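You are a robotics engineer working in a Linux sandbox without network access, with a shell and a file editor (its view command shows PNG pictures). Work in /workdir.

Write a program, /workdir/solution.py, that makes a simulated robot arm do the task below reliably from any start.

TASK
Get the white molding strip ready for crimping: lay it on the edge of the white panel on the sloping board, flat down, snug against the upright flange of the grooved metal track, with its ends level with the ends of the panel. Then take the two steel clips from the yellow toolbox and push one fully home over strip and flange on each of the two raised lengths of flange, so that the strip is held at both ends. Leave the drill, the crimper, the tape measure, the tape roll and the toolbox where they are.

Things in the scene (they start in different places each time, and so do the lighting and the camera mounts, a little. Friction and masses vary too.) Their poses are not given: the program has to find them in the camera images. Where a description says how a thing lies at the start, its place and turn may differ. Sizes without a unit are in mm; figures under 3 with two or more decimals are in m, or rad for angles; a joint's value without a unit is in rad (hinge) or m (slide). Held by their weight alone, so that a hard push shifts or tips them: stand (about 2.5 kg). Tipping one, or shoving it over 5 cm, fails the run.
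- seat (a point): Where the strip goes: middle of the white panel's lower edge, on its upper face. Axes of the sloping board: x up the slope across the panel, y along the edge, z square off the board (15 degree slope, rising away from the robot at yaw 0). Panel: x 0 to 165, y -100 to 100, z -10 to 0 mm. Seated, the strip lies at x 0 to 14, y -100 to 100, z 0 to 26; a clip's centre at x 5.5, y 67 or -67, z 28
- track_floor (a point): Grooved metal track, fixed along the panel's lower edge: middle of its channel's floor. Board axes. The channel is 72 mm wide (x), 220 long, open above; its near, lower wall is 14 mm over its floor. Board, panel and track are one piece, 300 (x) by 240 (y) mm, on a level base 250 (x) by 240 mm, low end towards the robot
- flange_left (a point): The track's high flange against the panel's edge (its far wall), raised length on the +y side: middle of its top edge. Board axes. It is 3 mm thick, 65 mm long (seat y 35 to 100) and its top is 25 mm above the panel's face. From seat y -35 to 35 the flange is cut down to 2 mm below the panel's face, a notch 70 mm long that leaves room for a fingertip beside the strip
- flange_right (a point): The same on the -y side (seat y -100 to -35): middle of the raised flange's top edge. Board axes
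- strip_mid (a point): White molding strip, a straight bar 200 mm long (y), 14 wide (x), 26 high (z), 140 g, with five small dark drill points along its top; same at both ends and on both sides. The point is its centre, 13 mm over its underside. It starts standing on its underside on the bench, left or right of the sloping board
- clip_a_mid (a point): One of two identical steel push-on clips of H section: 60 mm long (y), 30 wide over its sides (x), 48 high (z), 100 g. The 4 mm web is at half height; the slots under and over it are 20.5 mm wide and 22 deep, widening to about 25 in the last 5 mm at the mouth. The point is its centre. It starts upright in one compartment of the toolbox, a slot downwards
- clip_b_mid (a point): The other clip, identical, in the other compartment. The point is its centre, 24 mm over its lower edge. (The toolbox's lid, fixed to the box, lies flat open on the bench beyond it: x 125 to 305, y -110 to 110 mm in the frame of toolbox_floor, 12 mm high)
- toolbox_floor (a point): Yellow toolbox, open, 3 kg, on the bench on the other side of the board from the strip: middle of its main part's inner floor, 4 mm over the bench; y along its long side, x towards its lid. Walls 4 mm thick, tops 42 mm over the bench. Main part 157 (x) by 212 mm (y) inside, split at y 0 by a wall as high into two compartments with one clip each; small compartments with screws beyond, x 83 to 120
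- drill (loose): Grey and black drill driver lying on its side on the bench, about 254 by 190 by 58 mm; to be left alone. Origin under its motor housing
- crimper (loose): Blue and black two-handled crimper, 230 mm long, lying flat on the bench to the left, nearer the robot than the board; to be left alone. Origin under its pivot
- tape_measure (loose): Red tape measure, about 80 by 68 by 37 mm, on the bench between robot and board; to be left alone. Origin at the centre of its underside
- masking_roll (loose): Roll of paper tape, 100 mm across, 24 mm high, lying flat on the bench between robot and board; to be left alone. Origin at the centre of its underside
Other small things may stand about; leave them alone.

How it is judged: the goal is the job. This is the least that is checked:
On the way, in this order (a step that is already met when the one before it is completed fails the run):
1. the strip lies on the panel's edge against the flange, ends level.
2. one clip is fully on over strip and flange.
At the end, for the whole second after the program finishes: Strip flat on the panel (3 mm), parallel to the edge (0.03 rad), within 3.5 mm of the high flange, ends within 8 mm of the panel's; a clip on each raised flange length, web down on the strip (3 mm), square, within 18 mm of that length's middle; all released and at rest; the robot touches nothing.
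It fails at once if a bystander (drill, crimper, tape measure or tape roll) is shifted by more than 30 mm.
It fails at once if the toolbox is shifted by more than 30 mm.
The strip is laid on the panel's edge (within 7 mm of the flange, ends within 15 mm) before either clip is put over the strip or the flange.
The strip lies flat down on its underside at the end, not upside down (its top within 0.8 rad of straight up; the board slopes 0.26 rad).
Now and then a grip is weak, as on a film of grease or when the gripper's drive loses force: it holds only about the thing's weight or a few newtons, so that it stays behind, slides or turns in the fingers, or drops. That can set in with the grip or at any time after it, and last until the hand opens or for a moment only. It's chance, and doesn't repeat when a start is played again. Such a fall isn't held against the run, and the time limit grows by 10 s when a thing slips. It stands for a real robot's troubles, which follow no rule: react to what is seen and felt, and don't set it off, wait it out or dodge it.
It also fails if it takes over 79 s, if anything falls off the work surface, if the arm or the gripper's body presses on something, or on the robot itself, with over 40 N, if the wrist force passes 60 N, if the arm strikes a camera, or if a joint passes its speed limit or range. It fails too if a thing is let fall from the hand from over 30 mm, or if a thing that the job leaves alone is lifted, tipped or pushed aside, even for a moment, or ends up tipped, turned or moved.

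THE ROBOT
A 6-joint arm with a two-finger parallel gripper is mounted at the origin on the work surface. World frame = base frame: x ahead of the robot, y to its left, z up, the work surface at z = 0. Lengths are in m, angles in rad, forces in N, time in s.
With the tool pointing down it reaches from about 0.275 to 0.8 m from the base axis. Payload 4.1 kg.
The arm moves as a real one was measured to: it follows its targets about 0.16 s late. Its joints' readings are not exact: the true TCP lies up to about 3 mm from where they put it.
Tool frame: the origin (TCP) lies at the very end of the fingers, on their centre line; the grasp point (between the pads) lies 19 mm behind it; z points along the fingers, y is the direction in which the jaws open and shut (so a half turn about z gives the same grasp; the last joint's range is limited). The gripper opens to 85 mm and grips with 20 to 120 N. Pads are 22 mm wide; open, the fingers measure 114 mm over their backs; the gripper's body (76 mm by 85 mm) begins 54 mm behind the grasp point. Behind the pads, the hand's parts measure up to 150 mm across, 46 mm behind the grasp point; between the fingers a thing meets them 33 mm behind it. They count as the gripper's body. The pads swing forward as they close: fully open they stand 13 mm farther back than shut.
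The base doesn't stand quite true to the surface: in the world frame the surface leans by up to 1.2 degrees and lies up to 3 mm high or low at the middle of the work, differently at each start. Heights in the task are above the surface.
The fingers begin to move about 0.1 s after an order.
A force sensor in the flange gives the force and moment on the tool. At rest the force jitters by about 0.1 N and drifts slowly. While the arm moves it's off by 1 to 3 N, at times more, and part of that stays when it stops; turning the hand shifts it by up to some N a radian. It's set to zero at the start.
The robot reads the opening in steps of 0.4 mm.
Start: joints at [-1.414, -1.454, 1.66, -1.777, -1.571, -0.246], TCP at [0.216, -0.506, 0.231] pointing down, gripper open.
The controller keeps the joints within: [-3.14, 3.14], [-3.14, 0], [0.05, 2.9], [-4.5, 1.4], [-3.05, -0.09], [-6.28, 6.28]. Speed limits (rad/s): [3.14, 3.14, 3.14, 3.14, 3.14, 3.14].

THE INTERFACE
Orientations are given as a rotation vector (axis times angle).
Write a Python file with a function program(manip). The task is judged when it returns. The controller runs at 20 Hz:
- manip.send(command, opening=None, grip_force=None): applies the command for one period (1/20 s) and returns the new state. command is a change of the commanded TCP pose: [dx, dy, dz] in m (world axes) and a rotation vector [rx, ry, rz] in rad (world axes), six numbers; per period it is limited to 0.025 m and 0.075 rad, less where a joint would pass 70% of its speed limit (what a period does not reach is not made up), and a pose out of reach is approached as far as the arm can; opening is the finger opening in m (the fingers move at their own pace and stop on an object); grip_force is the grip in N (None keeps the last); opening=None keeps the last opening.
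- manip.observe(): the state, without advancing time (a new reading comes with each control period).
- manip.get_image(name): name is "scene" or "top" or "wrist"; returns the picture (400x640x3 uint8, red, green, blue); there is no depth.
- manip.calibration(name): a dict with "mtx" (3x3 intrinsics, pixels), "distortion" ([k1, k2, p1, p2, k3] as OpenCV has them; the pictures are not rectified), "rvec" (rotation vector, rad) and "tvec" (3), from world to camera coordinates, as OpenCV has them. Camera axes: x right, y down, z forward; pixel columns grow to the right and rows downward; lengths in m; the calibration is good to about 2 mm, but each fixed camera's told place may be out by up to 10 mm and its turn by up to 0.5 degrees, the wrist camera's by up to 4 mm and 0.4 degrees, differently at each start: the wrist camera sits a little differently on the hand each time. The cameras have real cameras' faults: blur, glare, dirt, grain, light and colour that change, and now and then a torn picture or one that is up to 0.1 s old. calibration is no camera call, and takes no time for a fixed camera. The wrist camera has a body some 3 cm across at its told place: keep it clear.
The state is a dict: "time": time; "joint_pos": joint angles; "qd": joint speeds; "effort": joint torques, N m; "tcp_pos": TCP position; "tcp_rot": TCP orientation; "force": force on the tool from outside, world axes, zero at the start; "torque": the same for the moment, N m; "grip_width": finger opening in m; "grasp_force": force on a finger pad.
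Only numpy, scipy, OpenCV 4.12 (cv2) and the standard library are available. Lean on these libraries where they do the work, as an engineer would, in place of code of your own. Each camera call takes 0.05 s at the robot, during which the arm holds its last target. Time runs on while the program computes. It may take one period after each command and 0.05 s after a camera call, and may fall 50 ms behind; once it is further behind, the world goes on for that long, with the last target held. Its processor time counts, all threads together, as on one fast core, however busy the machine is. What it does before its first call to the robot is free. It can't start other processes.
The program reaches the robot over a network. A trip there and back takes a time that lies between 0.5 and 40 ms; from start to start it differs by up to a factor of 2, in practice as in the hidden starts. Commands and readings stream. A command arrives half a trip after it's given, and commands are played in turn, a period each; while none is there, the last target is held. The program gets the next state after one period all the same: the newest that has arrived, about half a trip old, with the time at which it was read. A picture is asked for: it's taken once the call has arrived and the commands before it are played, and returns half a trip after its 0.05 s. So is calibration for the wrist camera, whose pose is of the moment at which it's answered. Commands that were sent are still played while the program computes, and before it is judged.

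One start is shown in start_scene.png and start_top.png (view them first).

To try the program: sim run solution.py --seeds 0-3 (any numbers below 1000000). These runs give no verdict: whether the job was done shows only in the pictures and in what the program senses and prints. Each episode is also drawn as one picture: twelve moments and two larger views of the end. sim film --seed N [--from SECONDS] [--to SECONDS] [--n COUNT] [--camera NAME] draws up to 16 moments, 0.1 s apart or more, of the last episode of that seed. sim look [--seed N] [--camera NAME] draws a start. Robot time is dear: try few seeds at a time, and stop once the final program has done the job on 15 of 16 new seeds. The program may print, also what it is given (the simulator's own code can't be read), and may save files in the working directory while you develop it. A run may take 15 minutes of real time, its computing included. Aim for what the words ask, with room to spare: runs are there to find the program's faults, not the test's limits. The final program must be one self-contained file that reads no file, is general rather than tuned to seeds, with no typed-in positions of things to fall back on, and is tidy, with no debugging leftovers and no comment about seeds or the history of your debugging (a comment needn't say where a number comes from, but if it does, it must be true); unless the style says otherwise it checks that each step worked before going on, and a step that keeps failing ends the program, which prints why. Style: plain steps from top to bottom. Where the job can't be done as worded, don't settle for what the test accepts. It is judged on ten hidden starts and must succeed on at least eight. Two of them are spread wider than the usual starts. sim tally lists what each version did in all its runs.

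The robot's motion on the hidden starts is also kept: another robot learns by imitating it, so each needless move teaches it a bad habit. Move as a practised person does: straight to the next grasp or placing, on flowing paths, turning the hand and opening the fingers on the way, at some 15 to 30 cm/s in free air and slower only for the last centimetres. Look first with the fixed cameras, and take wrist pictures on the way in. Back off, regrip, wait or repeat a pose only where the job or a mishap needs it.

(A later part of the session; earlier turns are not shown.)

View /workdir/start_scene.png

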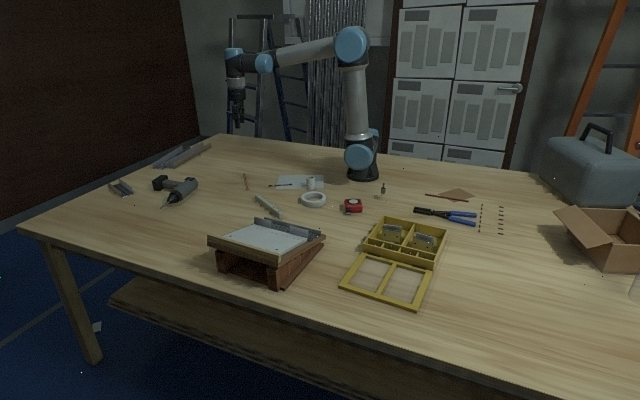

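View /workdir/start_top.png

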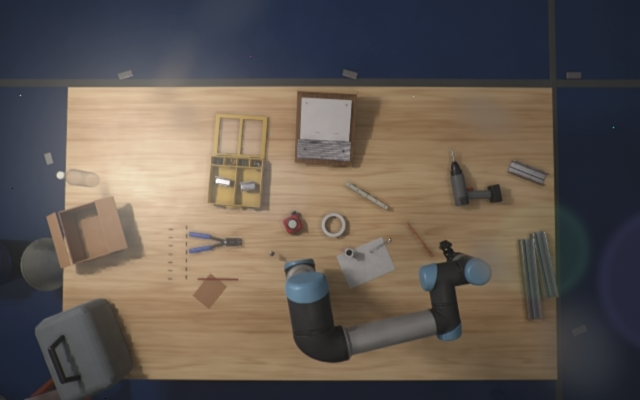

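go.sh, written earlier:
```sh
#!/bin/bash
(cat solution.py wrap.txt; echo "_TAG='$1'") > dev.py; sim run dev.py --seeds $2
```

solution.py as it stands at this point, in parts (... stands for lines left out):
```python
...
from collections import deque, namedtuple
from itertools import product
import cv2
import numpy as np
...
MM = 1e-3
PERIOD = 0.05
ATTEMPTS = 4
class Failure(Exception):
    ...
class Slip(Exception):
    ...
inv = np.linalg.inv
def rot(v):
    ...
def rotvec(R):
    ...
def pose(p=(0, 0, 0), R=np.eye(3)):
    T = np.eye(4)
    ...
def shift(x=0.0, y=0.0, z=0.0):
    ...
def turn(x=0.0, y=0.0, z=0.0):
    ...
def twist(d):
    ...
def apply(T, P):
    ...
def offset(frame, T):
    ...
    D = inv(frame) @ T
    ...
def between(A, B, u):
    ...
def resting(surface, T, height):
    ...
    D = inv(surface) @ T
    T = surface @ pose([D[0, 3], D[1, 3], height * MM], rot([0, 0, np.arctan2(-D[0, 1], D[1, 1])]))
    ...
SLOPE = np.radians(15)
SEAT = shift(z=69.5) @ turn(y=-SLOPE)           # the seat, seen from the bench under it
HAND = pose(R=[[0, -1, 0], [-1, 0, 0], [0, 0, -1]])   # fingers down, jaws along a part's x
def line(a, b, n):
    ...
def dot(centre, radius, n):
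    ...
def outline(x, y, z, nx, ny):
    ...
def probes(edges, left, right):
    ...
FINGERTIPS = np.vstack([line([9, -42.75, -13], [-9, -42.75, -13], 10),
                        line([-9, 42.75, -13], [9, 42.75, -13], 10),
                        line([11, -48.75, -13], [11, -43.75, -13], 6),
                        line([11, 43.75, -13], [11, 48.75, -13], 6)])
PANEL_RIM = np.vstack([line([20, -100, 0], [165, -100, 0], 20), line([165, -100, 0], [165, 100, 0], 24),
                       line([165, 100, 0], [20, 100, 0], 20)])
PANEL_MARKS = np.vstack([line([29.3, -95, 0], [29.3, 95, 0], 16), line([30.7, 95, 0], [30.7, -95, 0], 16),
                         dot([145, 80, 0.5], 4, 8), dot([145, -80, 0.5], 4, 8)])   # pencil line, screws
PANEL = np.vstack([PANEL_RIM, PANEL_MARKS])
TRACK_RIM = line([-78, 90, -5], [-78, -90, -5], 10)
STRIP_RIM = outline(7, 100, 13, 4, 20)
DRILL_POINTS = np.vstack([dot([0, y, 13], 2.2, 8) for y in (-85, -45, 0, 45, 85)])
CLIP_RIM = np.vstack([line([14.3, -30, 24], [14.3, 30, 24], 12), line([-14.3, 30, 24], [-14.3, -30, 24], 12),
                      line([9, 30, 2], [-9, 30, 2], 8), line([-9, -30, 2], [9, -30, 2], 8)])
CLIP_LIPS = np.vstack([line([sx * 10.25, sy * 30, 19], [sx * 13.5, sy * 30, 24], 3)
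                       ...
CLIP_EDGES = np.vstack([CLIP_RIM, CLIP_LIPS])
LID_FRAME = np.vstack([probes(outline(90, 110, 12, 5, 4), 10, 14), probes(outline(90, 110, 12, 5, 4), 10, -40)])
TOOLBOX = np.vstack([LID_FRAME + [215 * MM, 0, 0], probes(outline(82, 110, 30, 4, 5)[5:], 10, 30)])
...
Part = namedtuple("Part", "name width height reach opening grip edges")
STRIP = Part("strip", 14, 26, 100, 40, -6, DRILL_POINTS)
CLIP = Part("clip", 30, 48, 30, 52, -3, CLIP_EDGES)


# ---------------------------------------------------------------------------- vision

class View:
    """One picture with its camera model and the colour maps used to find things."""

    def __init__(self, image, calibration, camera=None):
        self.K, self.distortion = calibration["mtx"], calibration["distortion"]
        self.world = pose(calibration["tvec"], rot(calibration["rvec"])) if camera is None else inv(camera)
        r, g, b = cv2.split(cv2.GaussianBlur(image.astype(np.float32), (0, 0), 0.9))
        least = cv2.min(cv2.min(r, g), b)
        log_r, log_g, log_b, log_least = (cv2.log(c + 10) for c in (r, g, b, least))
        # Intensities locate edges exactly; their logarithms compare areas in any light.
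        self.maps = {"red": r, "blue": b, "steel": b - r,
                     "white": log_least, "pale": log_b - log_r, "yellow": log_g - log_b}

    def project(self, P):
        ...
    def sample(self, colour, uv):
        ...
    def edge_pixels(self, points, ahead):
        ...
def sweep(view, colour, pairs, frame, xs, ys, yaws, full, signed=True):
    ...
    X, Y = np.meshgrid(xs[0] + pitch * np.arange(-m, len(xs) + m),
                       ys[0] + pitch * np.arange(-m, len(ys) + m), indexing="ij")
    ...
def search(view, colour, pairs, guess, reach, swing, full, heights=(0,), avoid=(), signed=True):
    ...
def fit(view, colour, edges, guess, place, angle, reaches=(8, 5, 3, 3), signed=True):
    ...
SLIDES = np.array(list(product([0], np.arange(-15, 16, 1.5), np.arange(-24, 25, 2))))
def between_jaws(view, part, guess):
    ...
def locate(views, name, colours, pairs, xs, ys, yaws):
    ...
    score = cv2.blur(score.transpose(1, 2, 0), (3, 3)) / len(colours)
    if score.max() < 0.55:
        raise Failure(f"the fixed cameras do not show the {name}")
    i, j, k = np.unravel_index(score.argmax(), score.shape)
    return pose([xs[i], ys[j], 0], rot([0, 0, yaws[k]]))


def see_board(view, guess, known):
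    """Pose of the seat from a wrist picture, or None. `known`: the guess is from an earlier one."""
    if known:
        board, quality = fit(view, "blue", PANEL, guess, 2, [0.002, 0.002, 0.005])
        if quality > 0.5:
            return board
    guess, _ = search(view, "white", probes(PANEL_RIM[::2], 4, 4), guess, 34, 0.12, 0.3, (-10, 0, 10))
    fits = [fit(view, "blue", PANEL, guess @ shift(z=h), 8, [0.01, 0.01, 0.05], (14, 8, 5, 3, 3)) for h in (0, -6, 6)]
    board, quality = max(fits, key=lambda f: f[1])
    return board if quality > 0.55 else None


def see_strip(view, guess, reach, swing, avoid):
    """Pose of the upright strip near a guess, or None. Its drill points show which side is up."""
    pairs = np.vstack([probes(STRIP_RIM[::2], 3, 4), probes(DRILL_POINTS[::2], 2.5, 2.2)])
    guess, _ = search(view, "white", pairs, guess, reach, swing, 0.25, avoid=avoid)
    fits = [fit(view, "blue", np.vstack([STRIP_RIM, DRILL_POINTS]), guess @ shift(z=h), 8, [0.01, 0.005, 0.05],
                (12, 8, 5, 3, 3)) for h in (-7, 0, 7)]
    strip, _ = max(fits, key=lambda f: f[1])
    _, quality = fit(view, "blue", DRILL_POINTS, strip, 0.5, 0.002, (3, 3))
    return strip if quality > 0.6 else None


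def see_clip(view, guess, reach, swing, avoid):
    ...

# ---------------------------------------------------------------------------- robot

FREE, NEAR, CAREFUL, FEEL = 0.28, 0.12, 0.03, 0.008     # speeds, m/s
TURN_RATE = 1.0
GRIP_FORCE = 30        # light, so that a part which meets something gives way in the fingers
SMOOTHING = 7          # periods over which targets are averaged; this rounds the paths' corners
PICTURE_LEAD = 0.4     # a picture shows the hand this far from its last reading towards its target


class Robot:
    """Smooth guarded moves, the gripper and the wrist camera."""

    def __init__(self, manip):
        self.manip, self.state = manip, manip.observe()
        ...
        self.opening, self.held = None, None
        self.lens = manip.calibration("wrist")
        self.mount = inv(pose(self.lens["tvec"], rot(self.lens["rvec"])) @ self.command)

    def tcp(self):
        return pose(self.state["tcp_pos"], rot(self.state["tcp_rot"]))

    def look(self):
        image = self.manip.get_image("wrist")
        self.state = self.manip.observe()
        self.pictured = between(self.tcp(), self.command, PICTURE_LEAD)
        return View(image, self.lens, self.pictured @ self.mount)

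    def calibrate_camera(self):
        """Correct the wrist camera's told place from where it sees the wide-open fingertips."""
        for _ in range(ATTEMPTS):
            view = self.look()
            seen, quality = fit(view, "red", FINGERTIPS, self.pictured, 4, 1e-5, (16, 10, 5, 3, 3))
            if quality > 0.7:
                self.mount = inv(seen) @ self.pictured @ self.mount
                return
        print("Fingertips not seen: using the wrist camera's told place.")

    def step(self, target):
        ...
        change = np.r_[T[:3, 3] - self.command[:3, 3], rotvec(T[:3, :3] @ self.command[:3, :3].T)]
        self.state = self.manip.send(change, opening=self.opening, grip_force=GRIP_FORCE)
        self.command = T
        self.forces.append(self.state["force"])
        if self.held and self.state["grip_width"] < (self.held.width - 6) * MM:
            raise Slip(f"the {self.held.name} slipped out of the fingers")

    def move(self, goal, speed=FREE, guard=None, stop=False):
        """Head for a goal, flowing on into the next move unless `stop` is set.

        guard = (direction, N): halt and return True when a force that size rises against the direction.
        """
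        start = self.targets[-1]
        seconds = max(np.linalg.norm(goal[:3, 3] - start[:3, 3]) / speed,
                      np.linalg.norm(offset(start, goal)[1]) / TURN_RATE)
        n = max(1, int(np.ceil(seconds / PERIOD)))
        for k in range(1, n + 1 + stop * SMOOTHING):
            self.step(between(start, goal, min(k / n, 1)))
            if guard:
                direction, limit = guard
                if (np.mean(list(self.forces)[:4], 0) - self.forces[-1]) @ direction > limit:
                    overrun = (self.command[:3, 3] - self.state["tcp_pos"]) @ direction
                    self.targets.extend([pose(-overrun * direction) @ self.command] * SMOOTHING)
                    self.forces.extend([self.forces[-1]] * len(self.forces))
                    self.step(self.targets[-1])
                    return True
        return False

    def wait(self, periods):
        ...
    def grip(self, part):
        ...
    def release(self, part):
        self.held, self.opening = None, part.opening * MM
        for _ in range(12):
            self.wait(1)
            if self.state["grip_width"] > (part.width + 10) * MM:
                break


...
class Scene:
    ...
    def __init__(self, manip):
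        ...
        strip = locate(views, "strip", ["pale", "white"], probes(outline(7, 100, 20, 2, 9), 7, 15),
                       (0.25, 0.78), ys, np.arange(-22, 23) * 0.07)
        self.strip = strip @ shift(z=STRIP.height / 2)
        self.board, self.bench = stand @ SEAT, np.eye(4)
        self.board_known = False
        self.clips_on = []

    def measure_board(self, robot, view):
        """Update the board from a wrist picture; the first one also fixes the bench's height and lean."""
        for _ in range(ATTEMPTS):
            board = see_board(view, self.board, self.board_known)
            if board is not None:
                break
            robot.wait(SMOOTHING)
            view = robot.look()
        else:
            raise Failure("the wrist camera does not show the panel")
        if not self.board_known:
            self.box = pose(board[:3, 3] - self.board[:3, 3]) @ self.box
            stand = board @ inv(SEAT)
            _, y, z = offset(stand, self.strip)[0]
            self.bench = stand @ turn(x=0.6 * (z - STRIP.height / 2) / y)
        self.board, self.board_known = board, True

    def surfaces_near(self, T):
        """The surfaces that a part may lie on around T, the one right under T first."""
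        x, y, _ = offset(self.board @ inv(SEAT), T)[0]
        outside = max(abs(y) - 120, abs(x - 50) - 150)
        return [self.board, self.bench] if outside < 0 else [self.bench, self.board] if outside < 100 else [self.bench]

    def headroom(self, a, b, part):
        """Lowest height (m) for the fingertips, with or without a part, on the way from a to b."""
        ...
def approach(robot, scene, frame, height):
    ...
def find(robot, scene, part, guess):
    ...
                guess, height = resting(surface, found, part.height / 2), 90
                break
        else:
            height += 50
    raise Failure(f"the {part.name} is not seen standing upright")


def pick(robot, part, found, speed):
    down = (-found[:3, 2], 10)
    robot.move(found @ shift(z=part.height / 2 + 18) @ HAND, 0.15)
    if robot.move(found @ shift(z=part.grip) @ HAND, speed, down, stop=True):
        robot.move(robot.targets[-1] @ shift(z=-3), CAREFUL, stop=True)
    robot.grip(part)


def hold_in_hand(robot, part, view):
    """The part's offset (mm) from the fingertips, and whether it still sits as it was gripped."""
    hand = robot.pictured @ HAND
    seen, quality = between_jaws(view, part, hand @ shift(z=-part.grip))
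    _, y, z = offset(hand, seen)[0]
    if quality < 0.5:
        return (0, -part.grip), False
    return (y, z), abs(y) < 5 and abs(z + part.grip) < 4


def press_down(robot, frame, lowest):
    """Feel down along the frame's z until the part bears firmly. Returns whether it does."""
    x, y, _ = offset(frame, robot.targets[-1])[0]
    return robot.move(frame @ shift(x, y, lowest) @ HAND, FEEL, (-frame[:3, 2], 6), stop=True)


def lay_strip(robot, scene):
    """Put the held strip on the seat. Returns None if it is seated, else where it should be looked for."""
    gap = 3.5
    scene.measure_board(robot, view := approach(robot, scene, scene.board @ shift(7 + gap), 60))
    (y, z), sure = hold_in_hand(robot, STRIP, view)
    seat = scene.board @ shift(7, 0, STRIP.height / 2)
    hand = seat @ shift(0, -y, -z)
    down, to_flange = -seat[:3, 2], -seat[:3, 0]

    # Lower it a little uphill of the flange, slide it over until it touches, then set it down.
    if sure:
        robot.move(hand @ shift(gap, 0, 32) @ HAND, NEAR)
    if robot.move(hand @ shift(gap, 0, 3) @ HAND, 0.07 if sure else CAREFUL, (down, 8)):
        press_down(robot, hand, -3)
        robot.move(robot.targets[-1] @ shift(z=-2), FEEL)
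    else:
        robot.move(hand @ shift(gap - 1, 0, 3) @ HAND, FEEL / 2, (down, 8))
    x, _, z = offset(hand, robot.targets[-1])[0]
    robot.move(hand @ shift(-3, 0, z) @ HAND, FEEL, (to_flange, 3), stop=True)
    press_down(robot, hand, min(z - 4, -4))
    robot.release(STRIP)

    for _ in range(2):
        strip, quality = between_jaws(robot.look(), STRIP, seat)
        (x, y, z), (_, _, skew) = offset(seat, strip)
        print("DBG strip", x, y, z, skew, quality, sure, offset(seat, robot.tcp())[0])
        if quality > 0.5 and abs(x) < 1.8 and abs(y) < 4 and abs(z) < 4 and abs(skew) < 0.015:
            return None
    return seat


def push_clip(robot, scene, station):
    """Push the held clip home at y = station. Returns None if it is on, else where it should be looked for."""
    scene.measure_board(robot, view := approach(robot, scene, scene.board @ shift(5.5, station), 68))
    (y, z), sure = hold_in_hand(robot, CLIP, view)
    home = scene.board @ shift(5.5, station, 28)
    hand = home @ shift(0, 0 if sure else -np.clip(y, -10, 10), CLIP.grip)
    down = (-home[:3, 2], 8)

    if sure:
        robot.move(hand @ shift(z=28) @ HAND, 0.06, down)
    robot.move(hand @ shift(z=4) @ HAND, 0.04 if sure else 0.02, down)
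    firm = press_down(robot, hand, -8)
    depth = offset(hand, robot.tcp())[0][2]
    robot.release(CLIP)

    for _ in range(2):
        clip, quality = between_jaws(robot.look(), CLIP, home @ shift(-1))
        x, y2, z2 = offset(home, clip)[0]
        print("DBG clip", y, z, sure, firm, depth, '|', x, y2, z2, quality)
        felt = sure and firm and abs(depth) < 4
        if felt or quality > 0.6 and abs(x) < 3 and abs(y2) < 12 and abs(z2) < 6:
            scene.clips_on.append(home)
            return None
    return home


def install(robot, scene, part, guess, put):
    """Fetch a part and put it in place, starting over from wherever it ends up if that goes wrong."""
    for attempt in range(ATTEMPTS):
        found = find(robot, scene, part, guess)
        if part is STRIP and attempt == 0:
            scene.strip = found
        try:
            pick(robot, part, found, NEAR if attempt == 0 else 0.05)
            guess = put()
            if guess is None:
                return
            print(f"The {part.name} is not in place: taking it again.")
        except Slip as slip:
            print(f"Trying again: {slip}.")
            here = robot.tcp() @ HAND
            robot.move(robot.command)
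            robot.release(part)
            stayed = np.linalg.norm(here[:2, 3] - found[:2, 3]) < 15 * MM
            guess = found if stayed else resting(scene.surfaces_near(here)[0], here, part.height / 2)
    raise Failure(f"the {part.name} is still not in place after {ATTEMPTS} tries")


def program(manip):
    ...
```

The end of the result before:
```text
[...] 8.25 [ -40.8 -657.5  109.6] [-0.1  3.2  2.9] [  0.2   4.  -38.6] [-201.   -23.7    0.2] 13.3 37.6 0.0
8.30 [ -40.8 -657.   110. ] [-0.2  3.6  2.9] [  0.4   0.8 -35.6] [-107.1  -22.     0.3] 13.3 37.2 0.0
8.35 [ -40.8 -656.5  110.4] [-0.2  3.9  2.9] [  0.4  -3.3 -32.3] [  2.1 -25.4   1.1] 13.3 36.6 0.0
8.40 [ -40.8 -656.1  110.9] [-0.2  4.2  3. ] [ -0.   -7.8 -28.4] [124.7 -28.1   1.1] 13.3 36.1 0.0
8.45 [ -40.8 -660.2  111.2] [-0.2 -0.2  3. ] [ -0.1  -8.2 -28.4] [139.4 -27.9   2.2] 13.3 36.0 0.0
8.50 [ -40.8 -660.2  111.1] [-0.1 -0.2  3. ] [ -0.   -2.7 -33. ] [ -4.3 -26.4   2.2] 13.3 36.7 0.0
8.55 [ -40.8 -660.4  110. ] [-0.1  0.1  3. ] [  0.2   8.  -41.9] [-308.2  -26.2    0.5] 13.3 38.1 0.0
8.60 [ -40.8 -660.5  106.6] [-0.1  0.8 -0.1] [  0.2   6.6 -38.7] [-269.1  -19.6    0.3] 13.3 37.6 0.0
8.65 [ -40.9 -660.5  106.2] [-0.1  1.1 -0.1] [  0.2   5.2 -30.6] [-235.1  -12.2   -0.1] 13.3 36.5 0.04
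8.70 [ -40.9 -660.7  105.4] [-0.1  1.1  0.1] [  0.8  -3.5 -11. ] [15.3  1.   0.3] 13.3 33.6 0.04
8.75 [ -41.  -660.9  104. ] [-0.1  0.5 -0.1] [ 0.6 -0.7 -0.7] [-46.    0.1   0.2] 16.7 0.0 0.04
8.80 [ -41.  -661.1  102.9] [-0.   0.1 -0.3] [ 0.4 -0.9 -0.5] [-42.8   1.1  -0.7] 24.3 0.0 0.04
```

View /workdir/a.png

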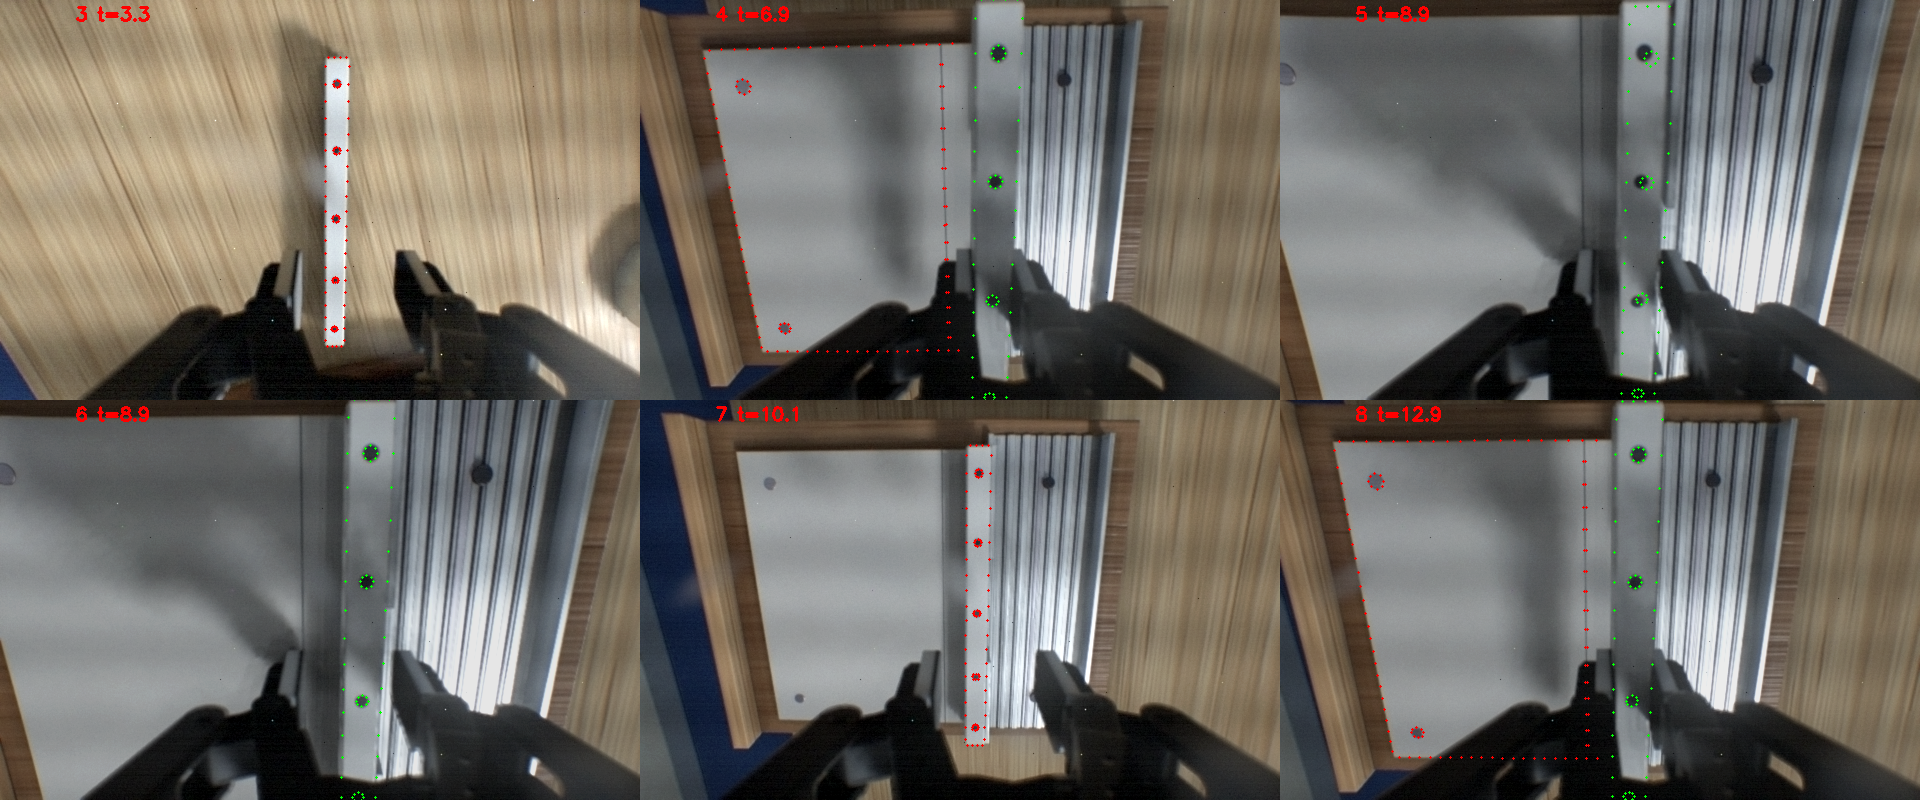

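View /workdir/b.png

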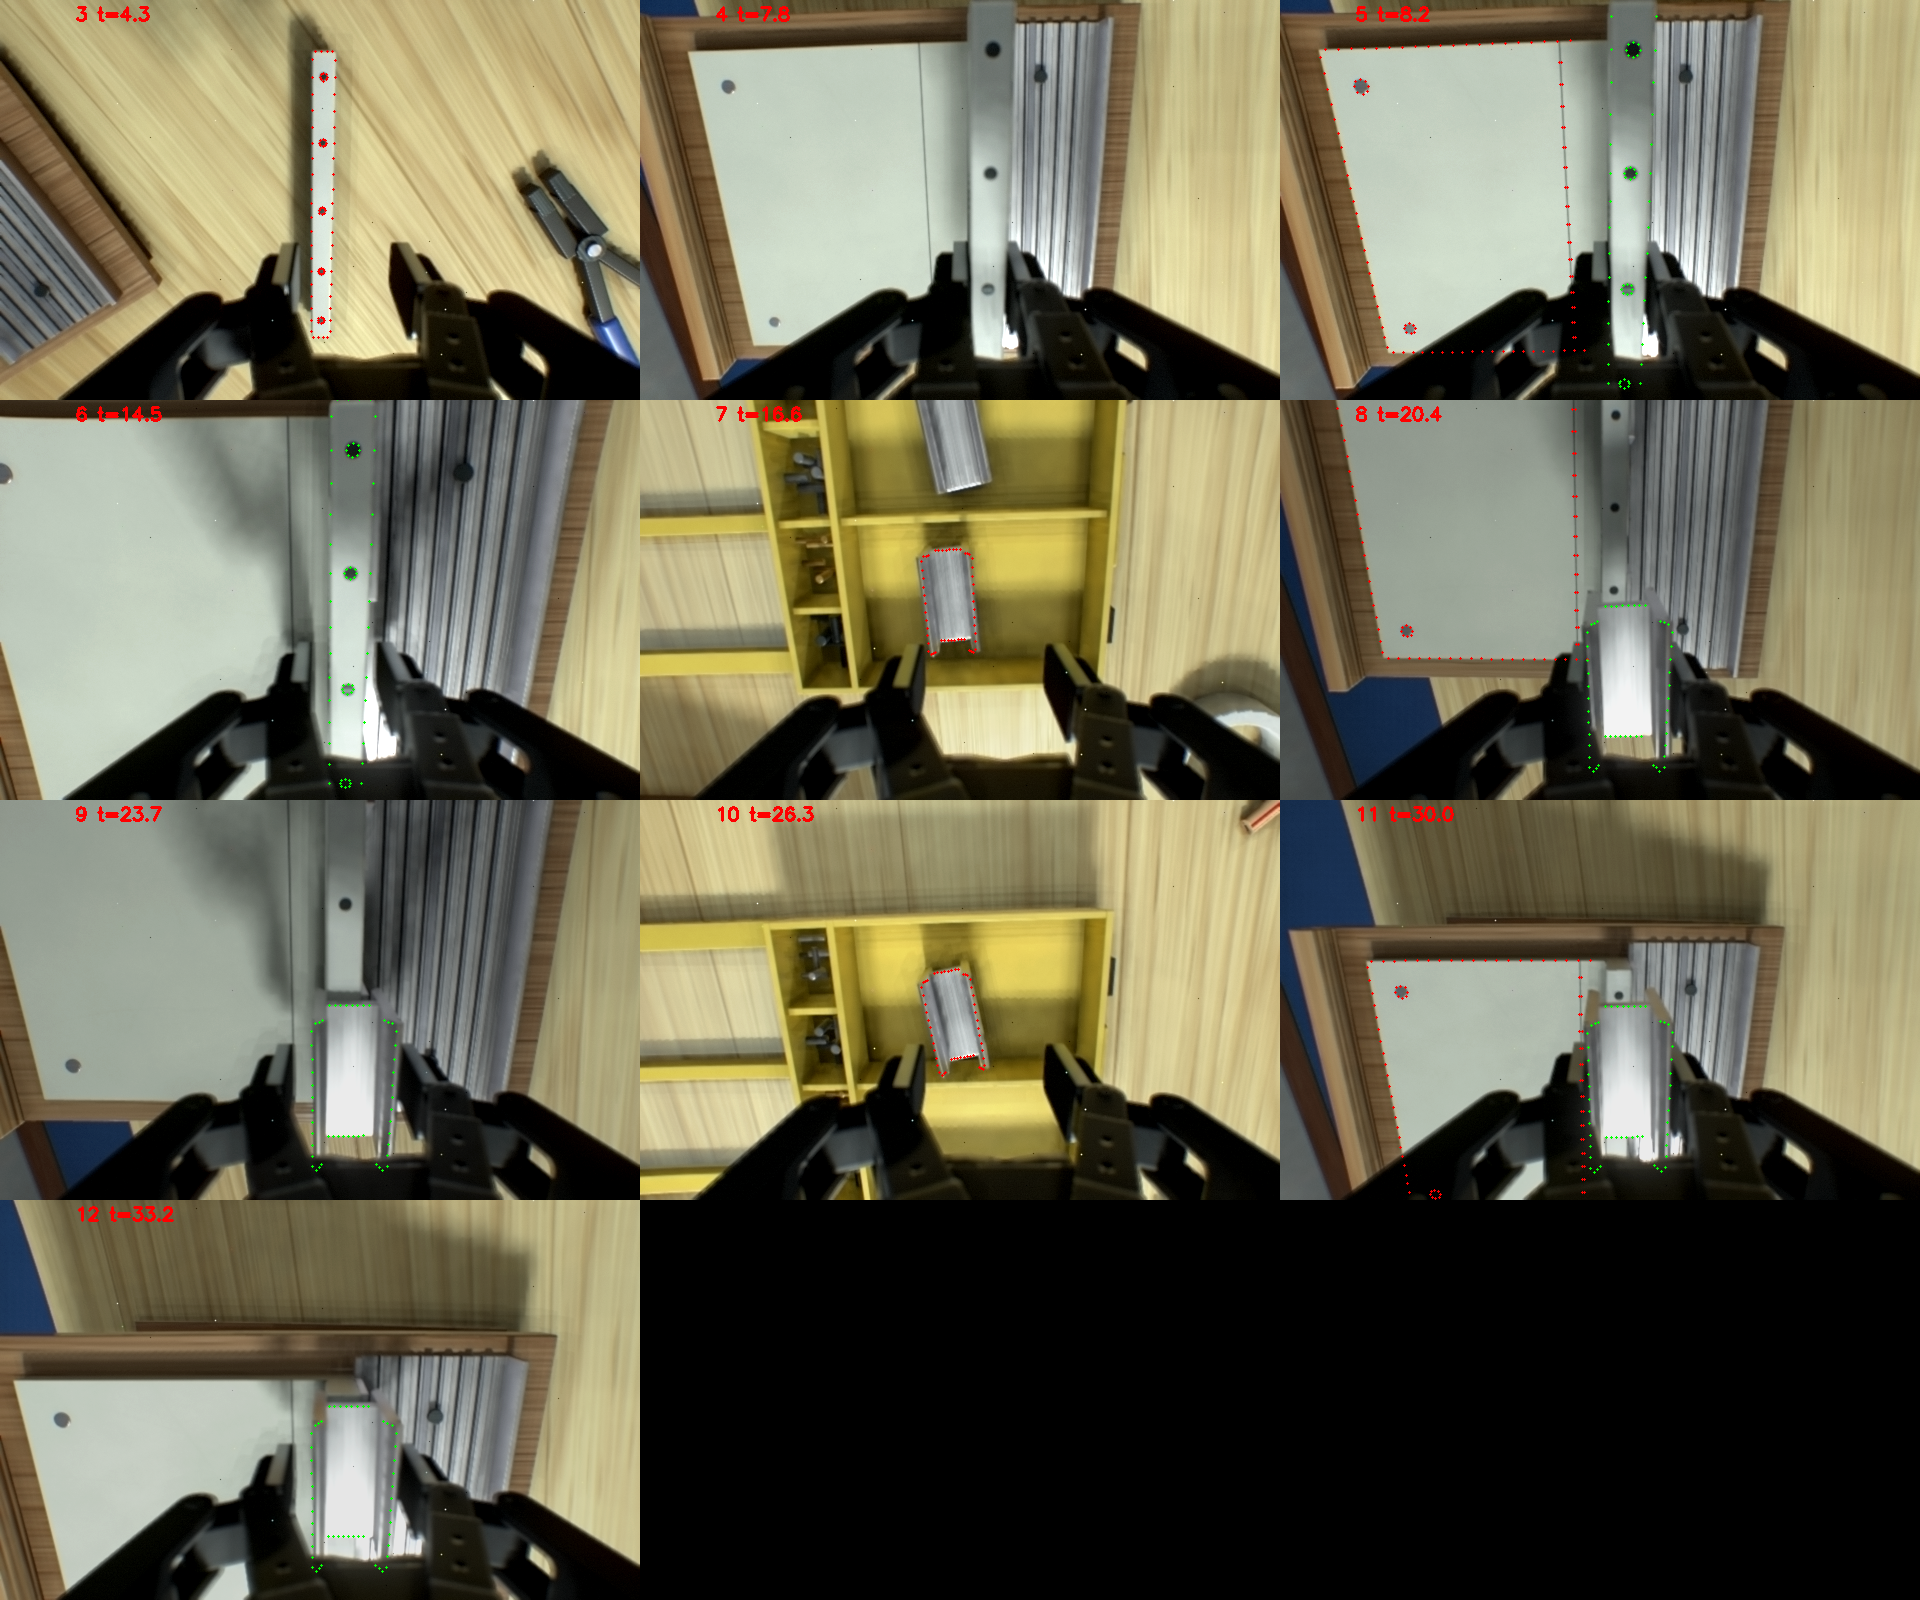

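```bash
cd /workdir; cat > t5.py <<'E'
from solution import *
import pickle,glob,time
np.set_printoptions(precision=3,suppress=True,linewidth=200)
for f in sorted(glob.glob('data/rb*.pkl')):
    d=pickle.load(open(f,'rb'));cal=d['C']['wrist']
    S=lambda s:pose(s['tcp_pos'],rot(s['tcp_rot']))
    c0=d['calls'][0];mount=inv(c0[-1][0])@inv(c0[2])
    st=sorted([l[0] for l in d['L']]+[i[2] for i in d['I']],key=lambda s:s['time']);ts=np.array([s['time'] for s in st]);ps=np.array([s['tcp_pos'] for s in st])
    print(f)
    for name,i,W,a,k,r in d['calls']:
        if name!='see_board':continue
        if r is None:
            v=View(d['I'][i][1],cal,inv(W));print('fail',[(c[0],offset(a[0],c[-1][0] if c[0]!='see_board' else a[0]),c[-1][1] if c[0]!='see_board' else 0) for c in d['calls'] if c[1]==i and c[0]!='between_jaws']);continue
        s=d['I'][i][2];B,_=fit(View(d['I'][i][1],cal,S(s)@mount),'blue',PANEL,r,10,.003)
        j=i+1
        if j+1<len(d['I']) and d['I'][j+1][2]['time']-d['I'][j][2]['time']<.2:j+=1
        B2,q=fit(View(d['I'][j][1],cal,S(d['I'][j][2])@mount),'blue',PANEL,B,5,.001)
        dz=offset(B,B2)[0];n=B[:3,2];h=(ps-s['tcp_pos'])@n*1e3
        tt=s['time']-np.arange(0,.3,.005);hh=np.interp(tt,ts,h)
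        last=[l[0]['time'] for l in d['L'] if l[0]['time']<s['time']][-1]
        print(i,dz,round(q,2),'age %.3f'%(s['time']-tt[np.abs(hh-dz[2]).argmin()]),'last state %.3f'%(s['time']-last),'v %.0f'%(hh[10]/.05))
E
python3 t5.py
```

```text
data/rb_1093.pkl
4 [-0.19   0.99   3.686] 0.77 age 0.075 last state 0.058 v 47
8 [0.117 0.023 2.229] 0.74 age 0.065 last state 0.067 v 35
11 [-0.127 -0.404  2.444] 0.85 age 0.060 last state 0.058 v 42
14 [ 0.028 -0.245  1.583] 0.83 age 0.045 last state 0.058 v 35
data/rb_5187.pkl
4 [ 0.804 -0.822  1.911] 0.78 age 0.040 last state 0.067 v 47
8 [-0.161 -0.032  1.469] 0.77 age 0.050 last state 0.067 v 30
12 [-0.149  0.017  1.48 ] 0.77 age 0.050 last state 0.067 v 31
16 [-0.15   0.     1.505] 0.78 age 0.050 last state 0.067 v 30
data/rb_8813.pkl
fail [('search', (array([ 0.,  6., 10.]), array([-0.  ,  0.  , -0.03])), np.float32(0.8017285)), ('fit', (array([-3.106,  0.96 , 11.198]), array([-0.001, -0.002,  0.025])), np.float64(0.4642857142857143)), ('fit', (array([-2.929,  0.947, 11.053]), array([-0.001, -0.001,  0.025])), np.float64(0.4375)), ('fit', (array([-3.087,  0.994, 11.369]), array([-0.002, -0.001,  0.025])), np.float64(0.45535714285714285)), ('see_board', (array([0., 0., 0.]), array([0., 0., 0.])), 0)]
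5 [-0.179 -0.068  0.421] 0.7 age 0.060 last state 0.067 v 7
8 [-0.217 -0.561  2.62 ] 0.83 age 0.055 last state 0.067 v 47
11 [0.294 0.029 1.546] 0.83 age 0.035 last state 0.058 v 43
data/rb_9964.pkl
4 [-0.646 -0.383  2.294] 0.73 age 0.045 last state 0.067 v 49
7 [-0.22   0.652  2.161] 0.78 age 0.050 last state 0.067 v 44
10 [-0.297  0.385  2.149] 0.7 age 0.050 last state 0.067 v 44
```

```bash
cd /workdir; python3 - <<'E'
s=open('solution.py').read()
def rep(a,b):
    global s
    assert s.count(a)==1,(s.count(a),a)
    s=s.replace(a,b)
def block(a,b,new):
    global s
    i=s.index(a);j=s.index(b,i);s=s[:i]+new+s[j:]
rep('''    def __init__(self, image, calibration, camera=None):
''','''    def __init__(self, image, calibration, tcp=None, mount=None):
        self.tcp = tcp
''')
rep("if camera is None else inv(camera)","if tcp is None else inv(tcp @ mount)")
block("def see_board","def see_strip",'''def clear_of_hand(view, edges, T):
    """The edge points of a model at T that the gripper does not hide in a wrist picture."""
    u, v = view.project(apply(T, edges[:, :3])).T
    return edges[v < np.maximum(235, 205 + 0.6 * np.abs(u - 345))]


def see_board(view, guess, known):
    """Pose of the seat in a wrist picture, or None. `known`: the guess is from an earlier one."""
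    if known:
        board, quality = fit(view, "blue", clear_of_hand(view, PANEL, guess), guess, 2, [0.002, 0.002, 0.004])
        if quality > 0.7:
            return board
    best, best_quality = None, 0.6
    for height in (0, -6, 6, -12, 12):
        rough, _ = search(view, "white", probes(PANEL_RIM[::2], 4, 4), guess @ shift(z=height), 34, 0.12, 0.3)
        board, quality = fit(view, "blue", clear_of_hand(view, PANEL, rough), rough, 6, [0.01, 0.01, 0.05],
                             (12, 8, 5, 3, 3))
        if quality > best_quality:
            best, best_quality = board, quality
        if quality > 0.88:
            break
    return best


''')
rep("PICTURE_LEAD = 0.4     # a picture shows the hand this far from its last reading towards its target\n","\n# Stops a move when the force against `direction` rises by `limit` newtons.\nGuard = namedtuple(\"Guard\", \"direction limit\")\n")
block("    def look(self)","    def calibrate_camera",'''    def look(self):
        return View(self.manip.get_image("wrist"), self.lens, self.tcp(), self.mount)

''')
rep("FINGERTIPS, self.pictured,","FINGERTIPS, view.tcp,")
rep("inv(seen) @ self.pictured","inv(seen) @ view.tcp")
block("    def move(self","    def wait",'''    def move(self, goal, speed=FREE, guards=(), stop=False):
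        """Head for a goal, flowing on into the next move unless `stop` is set.

        Returns the guard that halted the move, if any.
        """
        start = self.targets[-1]
        seconds = max(np.linalg.norm(goal[:3, 3] - start[:3, 3]) / speed,
                      np.linalg.norm(offset(start, goal)[1]) / TURN_RATE)
        n = max(1, int(np.ceil(seconds / PERIOD)))
        for k in range(1, n + 1 + stop * SMOOTHING):
            self.step(between(start, goal, min(k / n, 1)))
            rise = self.forces[-1] - np.mean(list(self.forces)[:4], 0)
            for guard in guards:
                if -rise @ guard.direction > guard.limit:
                    self.halt()
                    return guard
        return None

    def halt(self):
        """Take back the travel that the lagging arm has not made yet."""
        self.targets.extend([between(self.command, self.tcp(), 1)] * SMOOTHING)
        self.step(self.targets[-1])
        self.forces.extend([self.forces[-1]] * len(self.forces))

'''.replace("[between(self.command, self.tcp(), 1)]","[pose(self.state[\"tcp_pos\"], self.command[:3, :3])]"))
rep("(part.width + 10) * MM","(part.opening - 6) * MM")
block("    def measure_board","    def surfaces_near",'''    def measure_board(self, robot, view):
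        """The board's pose in a wrist picture, which is retaken at rest if it is of no use."""
        for _ in range(ATTEMPTS):
            board = see_board(view, self.board, self.board_known)
            if board is not None:
                return board
            robot.wait(SMOOTHING)
            view = robot.look()
        raise Failure("the wrist camera does not show the panel")

    def set_board(self, board):
        """Take over a measured board. With the strip's start, it gives the bench's height and lean."""
        if not self.board_known:        # the toolbox was seen with much the same error as the board
            self.box = pose(board[:3, 3] - self.board[:3, 3]) @ self.box
        stand = board @ inv(SEAT)
        _, y, z = offset(stand, self.strip)[0]
        self.bench = stand @ turn(x=0.6 * (z - STRIP.height / 2) / y)
        self.board, self.board_known = board, True

''')
block("def pick(","def install",'''def pick(robot, part, found, speed):
    robot.move(found @ shift(z=part.height / 2 + 18) @ HAND, 0.15)
    if robot.move(found @ shift(z=part.grip) @ HAND, speed, [Guard(-found[:3, 2], 10)], stop=True):
        robot.move(robot.targets[-1] @ shift(z=-3), CAREFUL, stop=True)
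    robot.grip(part)


def place_in_hand(part, view):
    """The part's offset (y, z in mm) from the fingertips, and whether it still sits as it was gripped."""
    hand = view.tcp @ HAND
    seen, quality = between_jaws(view, part, hand @ shift(z=-part.grip))
    _, y, z = offset(hand, seen)[0]
    if quality < 0.5:
        return 0, -part.grip, False
    return y, z, abs(y) < 5 and abs(z + part.grip) < 5


def press_down(robot, frame, lowest):
    """Feel down along the frame's z until the part bears firmly. Returns whether it does."""
    x, y, _ = offset(frame, robot.targets[-1])[0]
    return bool(robot.move(frame @ shift(x, y, lowest) @ HAND, FEEL, [Guard(-frame[:3, 2], 6)], stop=True))


def lay_strip(robot, scene):
    """Put the held strip on the seat. Returns None if it is seated, else where to look for it."""
    gap = 3.5
    view = approach(robot, scene, scene.board @ shift(STRIP.width / 2 + gap), 60)
    scene.set_board(scene.measure_board(robot, view))
    y, z, as_gripped = place_in_hand(STRIP, view)
    hand = scene.board @ shift(STRIP.width / 2, -y, STRIP.height / 2 - z)
    panel, flange = Guard(-hand[:3, 2], 7), Guard(-hand[:3, 0], 3)

    # Lower it a little uphill of the flange, ease it over until it touches, then set it down.
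    if as_gripped:
        robot.move(hand @ shift(gap, 0, 32) @ HAND, NEAR)
    touched = (robot.move(hand @ shift(gap, 0, 7) @ HAND, 0.07 if as_gripped else CAREFUL, [panel])
               or robot.move(hand @ shift(-1.5, 0, 1) @ HAND, 1.5 * FEEL, [panel, flange], stop=True))
    if touched is panel:
        press_down(robot, hand, -3)
        robot.move(robot.targets[-1] @ shift(z=-2), FEEL, stop=True)
    z = offset(hand, robot.targets[-1])[0][2]
    if touched is not flange:
        robot.move(hand @ shift(-4, 0, z) @ HAND, FEEL, [flange], stop=True)
    press_down(robot, hand, min(z - 4, -4))
    robot.release(STRIP)

    for _ in range(2):
        view = robot.look()
        scene.set_board(scene.measure_board(robot, view))
        seat = scene.board @ shift(STRIP.width / 2, 0, STRIP.height / 2)
        strip, quality = between_jaws(view, STRIP, seat)
        (x, y, z), (_, _, skew) = offset(seat, strip)
        print("DBG strip", x, y, z, skew, quality, as_gripped, touched is flange, offset(hand, robot.tcp())[0])
        if quality > 0.5 and abs(x) < 1.8 and abs(y) < 4 and abs(z) < 3 and abs(skew) < 0.015:
            return None
        robot.wait(3)
    return seat


def push_clip(robot, scene, station):
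    """Push the held clip home at y = station. Returns None if it is on, else where to look for it."""
    view = approach(robot, scene, scene.board @ shift(5.5, station), 68)
    board = scene.measure_board(robot, view)
    scene.board = board @ shift(z=offset(board, scene.board)[0][2])     # it may have slid, but not sunk
    y, z, as_gripped = place_in_hand(CLIP, view)
    home = scene.board @ shift(5.5, station, 28)
    hand = home @ shift(0, -np.clip(y, -10, 10), CLIP.grip)
    snag = Guard(-home[:3, 2], 8)

    if as_gripped:
        robot.move(hand @ shift(z=28) @ HAND, 0.06, [snag])
    robot.move(hand @ shift(z=5) @ HAND, 0.04 if as_gripped else 0.02, [snag])
    firm = press_down(robot, hand, -8)
    depth = offset(hand, robot.tcp())[0][2]
    robot.release(CLIP)

    for _ in range(2):
        clip, quality = between_jaws(robot.look(), CLIP, home @ shift(-1))
        x, y2, z2 = offset(home, clip)[0]
        print("DBG clip", y, z, as_gripped, firm, depth, '|', x, y2, z2, quality)
        felt = as_gripped and firm and abs(depth) < 4
        if felt or quality > 0.6 and abs(x) < 3 and abs(y2) < 12 and abs(z2) < 6:
            scene.clips_on.append(home)
            return None
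        robot.wait(3)
    return home


''')
open('solution.py','w').write(s)
E
sed -i 's/View(d\[.I.\]\[i\]\[1\],cal,inv(W))/View(d["I"][i][1],cal,inv(W),np.eye(4))/' v6.py
./go.sh c 4-9
```

```text
seed 4: ran (16.49 s, 0.49 s of it while the program computed)
  peaks (forces smoothed over 0.04 s; joint_speed as a share of its limit): {'wrist_N': 11.68, 'joint_speed': 0.36}
  printed:
    10.2 DBG strip 0.204 0.069 1.926 -0.003 0.812 True True [ 0.06 -0.01  0.81]
    15.0 Stopped: the clip is not seen standing upright.
    15.2 data/rc_8813.pkl
seed 5: ran (29.66 s, 0.48 s of it while the program computed)
  peaks (forces smoothed over 0.04 s; joint_speed as a share of its limit): {'wrist_N': 13.23, 'joint_speed': 0.39}
  printed:
    9.0 DBG strip -0.084 -0.348 0.587 0.001 0.75 True True [ 0.21  0.03 -0.6 ]
    18.1 DBG clip -1.292 6.396 True True -3.45 | -1.398 -0.207 0.096 0.712
    27.5 DBG clip -0.635 3.715 True True -3.961 | -1.427 -0.891 0.657 0.731
    28.2 Done: the strip is seated and both clips are on.
    28.3 data/rc_9964.pkl
seed 6: ran (6.55 s, 0.67 s of it while the program computed)
  peaks (forces smoothed over 0.04 s; joint_speed as a share of its limit): {'wrist_N': 4.59, 'joint_speed': 0.28}
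  printed:
    5.2 Trying again: the strip slipped out of the fingers.
    5.2 Traceback (most recent call last):
      File "/workdir/dev.py", line 605, in install
        guess = put()
      File "/workdir/dev.py", line 625, in <lambda>
        install(robot, scene, STRIP, scene.strip, lambda: lay_strip(robot, scene))
                                                          ~~~~~~~~~^^^^^^^^^^^^^^
      File "/workdir/dev.py", line 535, in lay_strip
        view = approach(robot, scene, scene.board @ shift(STRIP.width / 2 + gap), 60)
      File "/workdir/dev.py", line 481, in approach
        robot.move(pose(-start[:3, 2] * rise) @ start)
        ~~~~~~~~~~^^^^^^^^^^^^^^^^^^^^^^^^^^^^^^^^^^^^
      File "/workdir/dev.py", line 381, in move
        self.step(between(start, goal, min(k / n, 1)))
        ~~~~~~~~~^^^^^^^^^^^^^^^^^^^^^^^^^^^^^^^^^^^^^
      File "/workdir/dev.py", line 369, in step
        raise Slip(f"the {self.held.name} slipped out of the fingers")
    program.Slip: the strip slipped out of the fingers
    
    During handling of the above exception, another exception occurred:
    
    Traceback (most recent call last):
      File "/workdir/dev.py", line 660, in program
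        try: _prog(_m)
             ~~~~~^^^^
      File "/workdir/dev.py", line 625, in program
        install(robot, scene, STRIP, scene.strip, lambda: lay_strip(robot, scene))
        ~~~~~~~^^^^^^^^^^^^^^^^^^^^^^^^^^^^^^^^^^^^^^^^^^^^^^^^^^^^^^^^^^^^^^^^^^^
      File "/workdir/dev.py", line 612, in install
        robot.move(robot.command)
        ~~~~~~~~~~^^^^^^^^^^^^^^^
      File "/workdir/dev.py", line 381, in move
        self.step(between(start, goal, min(k / n, 1)))
        ~~~~~~~~~^^^^^^^^^^^^^^^^^^^^^^^^^^^^^^^^^^^^^
      File "/workdir/dev.py", line 369, in step
        raise Slip(f"the {self.held.name} slipped out of the fingers")
    program.Slip: the strip slipped out of the fingers
    
    5.2 data/rc_5187.pkl
seed 7: ran (29.01 s, 0.53 s of it while the program computed)
  peaks (forces smoothed over 0.04 s; joint_speed as a share of its limit): {'wrist_N': 14.23, 'joint_speed': 0.26}
  printed:
    11.3 DBG strip -0.105 -0.055 -0.266 -0.001 0.781 True True [-0.09 -0.02 -0.82]
    18.9 DBG clip 0.135 2.135 True True -0.329 | -1.454 -0.074 -0.965 0.673
    26.9 DBG clip -0.048 2.242 True True -0.054 | -2.076 -2.471 2.483 0.75
    27.6 Done: the strip is seated and both clips are on.
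    27.7 data/rc_1093.pkl
seed 8: ran (33.63 s, 0.57 s of it while the program computed)
  peaks (forces smoothed over 0.04 s; joint_speed as a share of its limit): {'wrist_N': 16.92, 'joint_speed': 0.37}
  printed:
    8.8 DBG strip -0.001 -0.11 1.578 0.0 0.75 True True [ 0.61 -0.01  1.49]
    17.5 DBG clip -2.603 3.948 True True -4.408 | -1.363 -0.684 3.378 0.788
    31.4 DBG clip -0.98 9.126 False True -5.479 | -1.143 1.644 -4.088 0.75
    32.2 Done: the strip is seated and both clips are on.
    32.3 data/rc_4111.pkl
seed 9: ran (41.37 s, 0.54 s of it while the program computed)
  peaks (forces smoothed over 0.04 s; joint_speed as a share of its limit): {'wrist_N': 36.31, 'joint_speed': 0.28}
  printed:
    11.0 DBG strip 0.353 -0.866 3.01 -0.003 0.781 True False [ 0.07 -0.24  3.13]
    11.2 DBG strip 0.331 -0.925 3.046 -0.003 0.75 True False [ 0.07 -0.24  3.17]
    11.3 The strip is not in place: taking it again.
    19.0 DBG strip 0.354 -0.438 2.831 -0.003 0.75 True False [ 0.36 -0.13  3.17]
    28.9 DBG clip -1.9 9.429 False True -3.649 | -1.242 1.178 0.6 0.654
    39.2 DBG clip -1.535 10.225 False True -4.33 | -0.979 0.625 1.689 0.712
    39.9 Done: the strip is seated and both clips are on.
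    40.1 data/rc_7284.pkl
seed 4 drawn, picture: /workdir/pics/film_30_4.png
seed 5 drawn, picture: /workdir/pics/film_30_5.png
seed 6 drawn, picture: /workdir/pics/film_30_6.png
seed 7 drawn, picture: /workdir/pics/film_30_7.png
seed 8 drawn, picture: /workdir/pics/film_30_8.png
seed 9 drawn, picture: /workdir/pics/film_30_9.png
6 run
```

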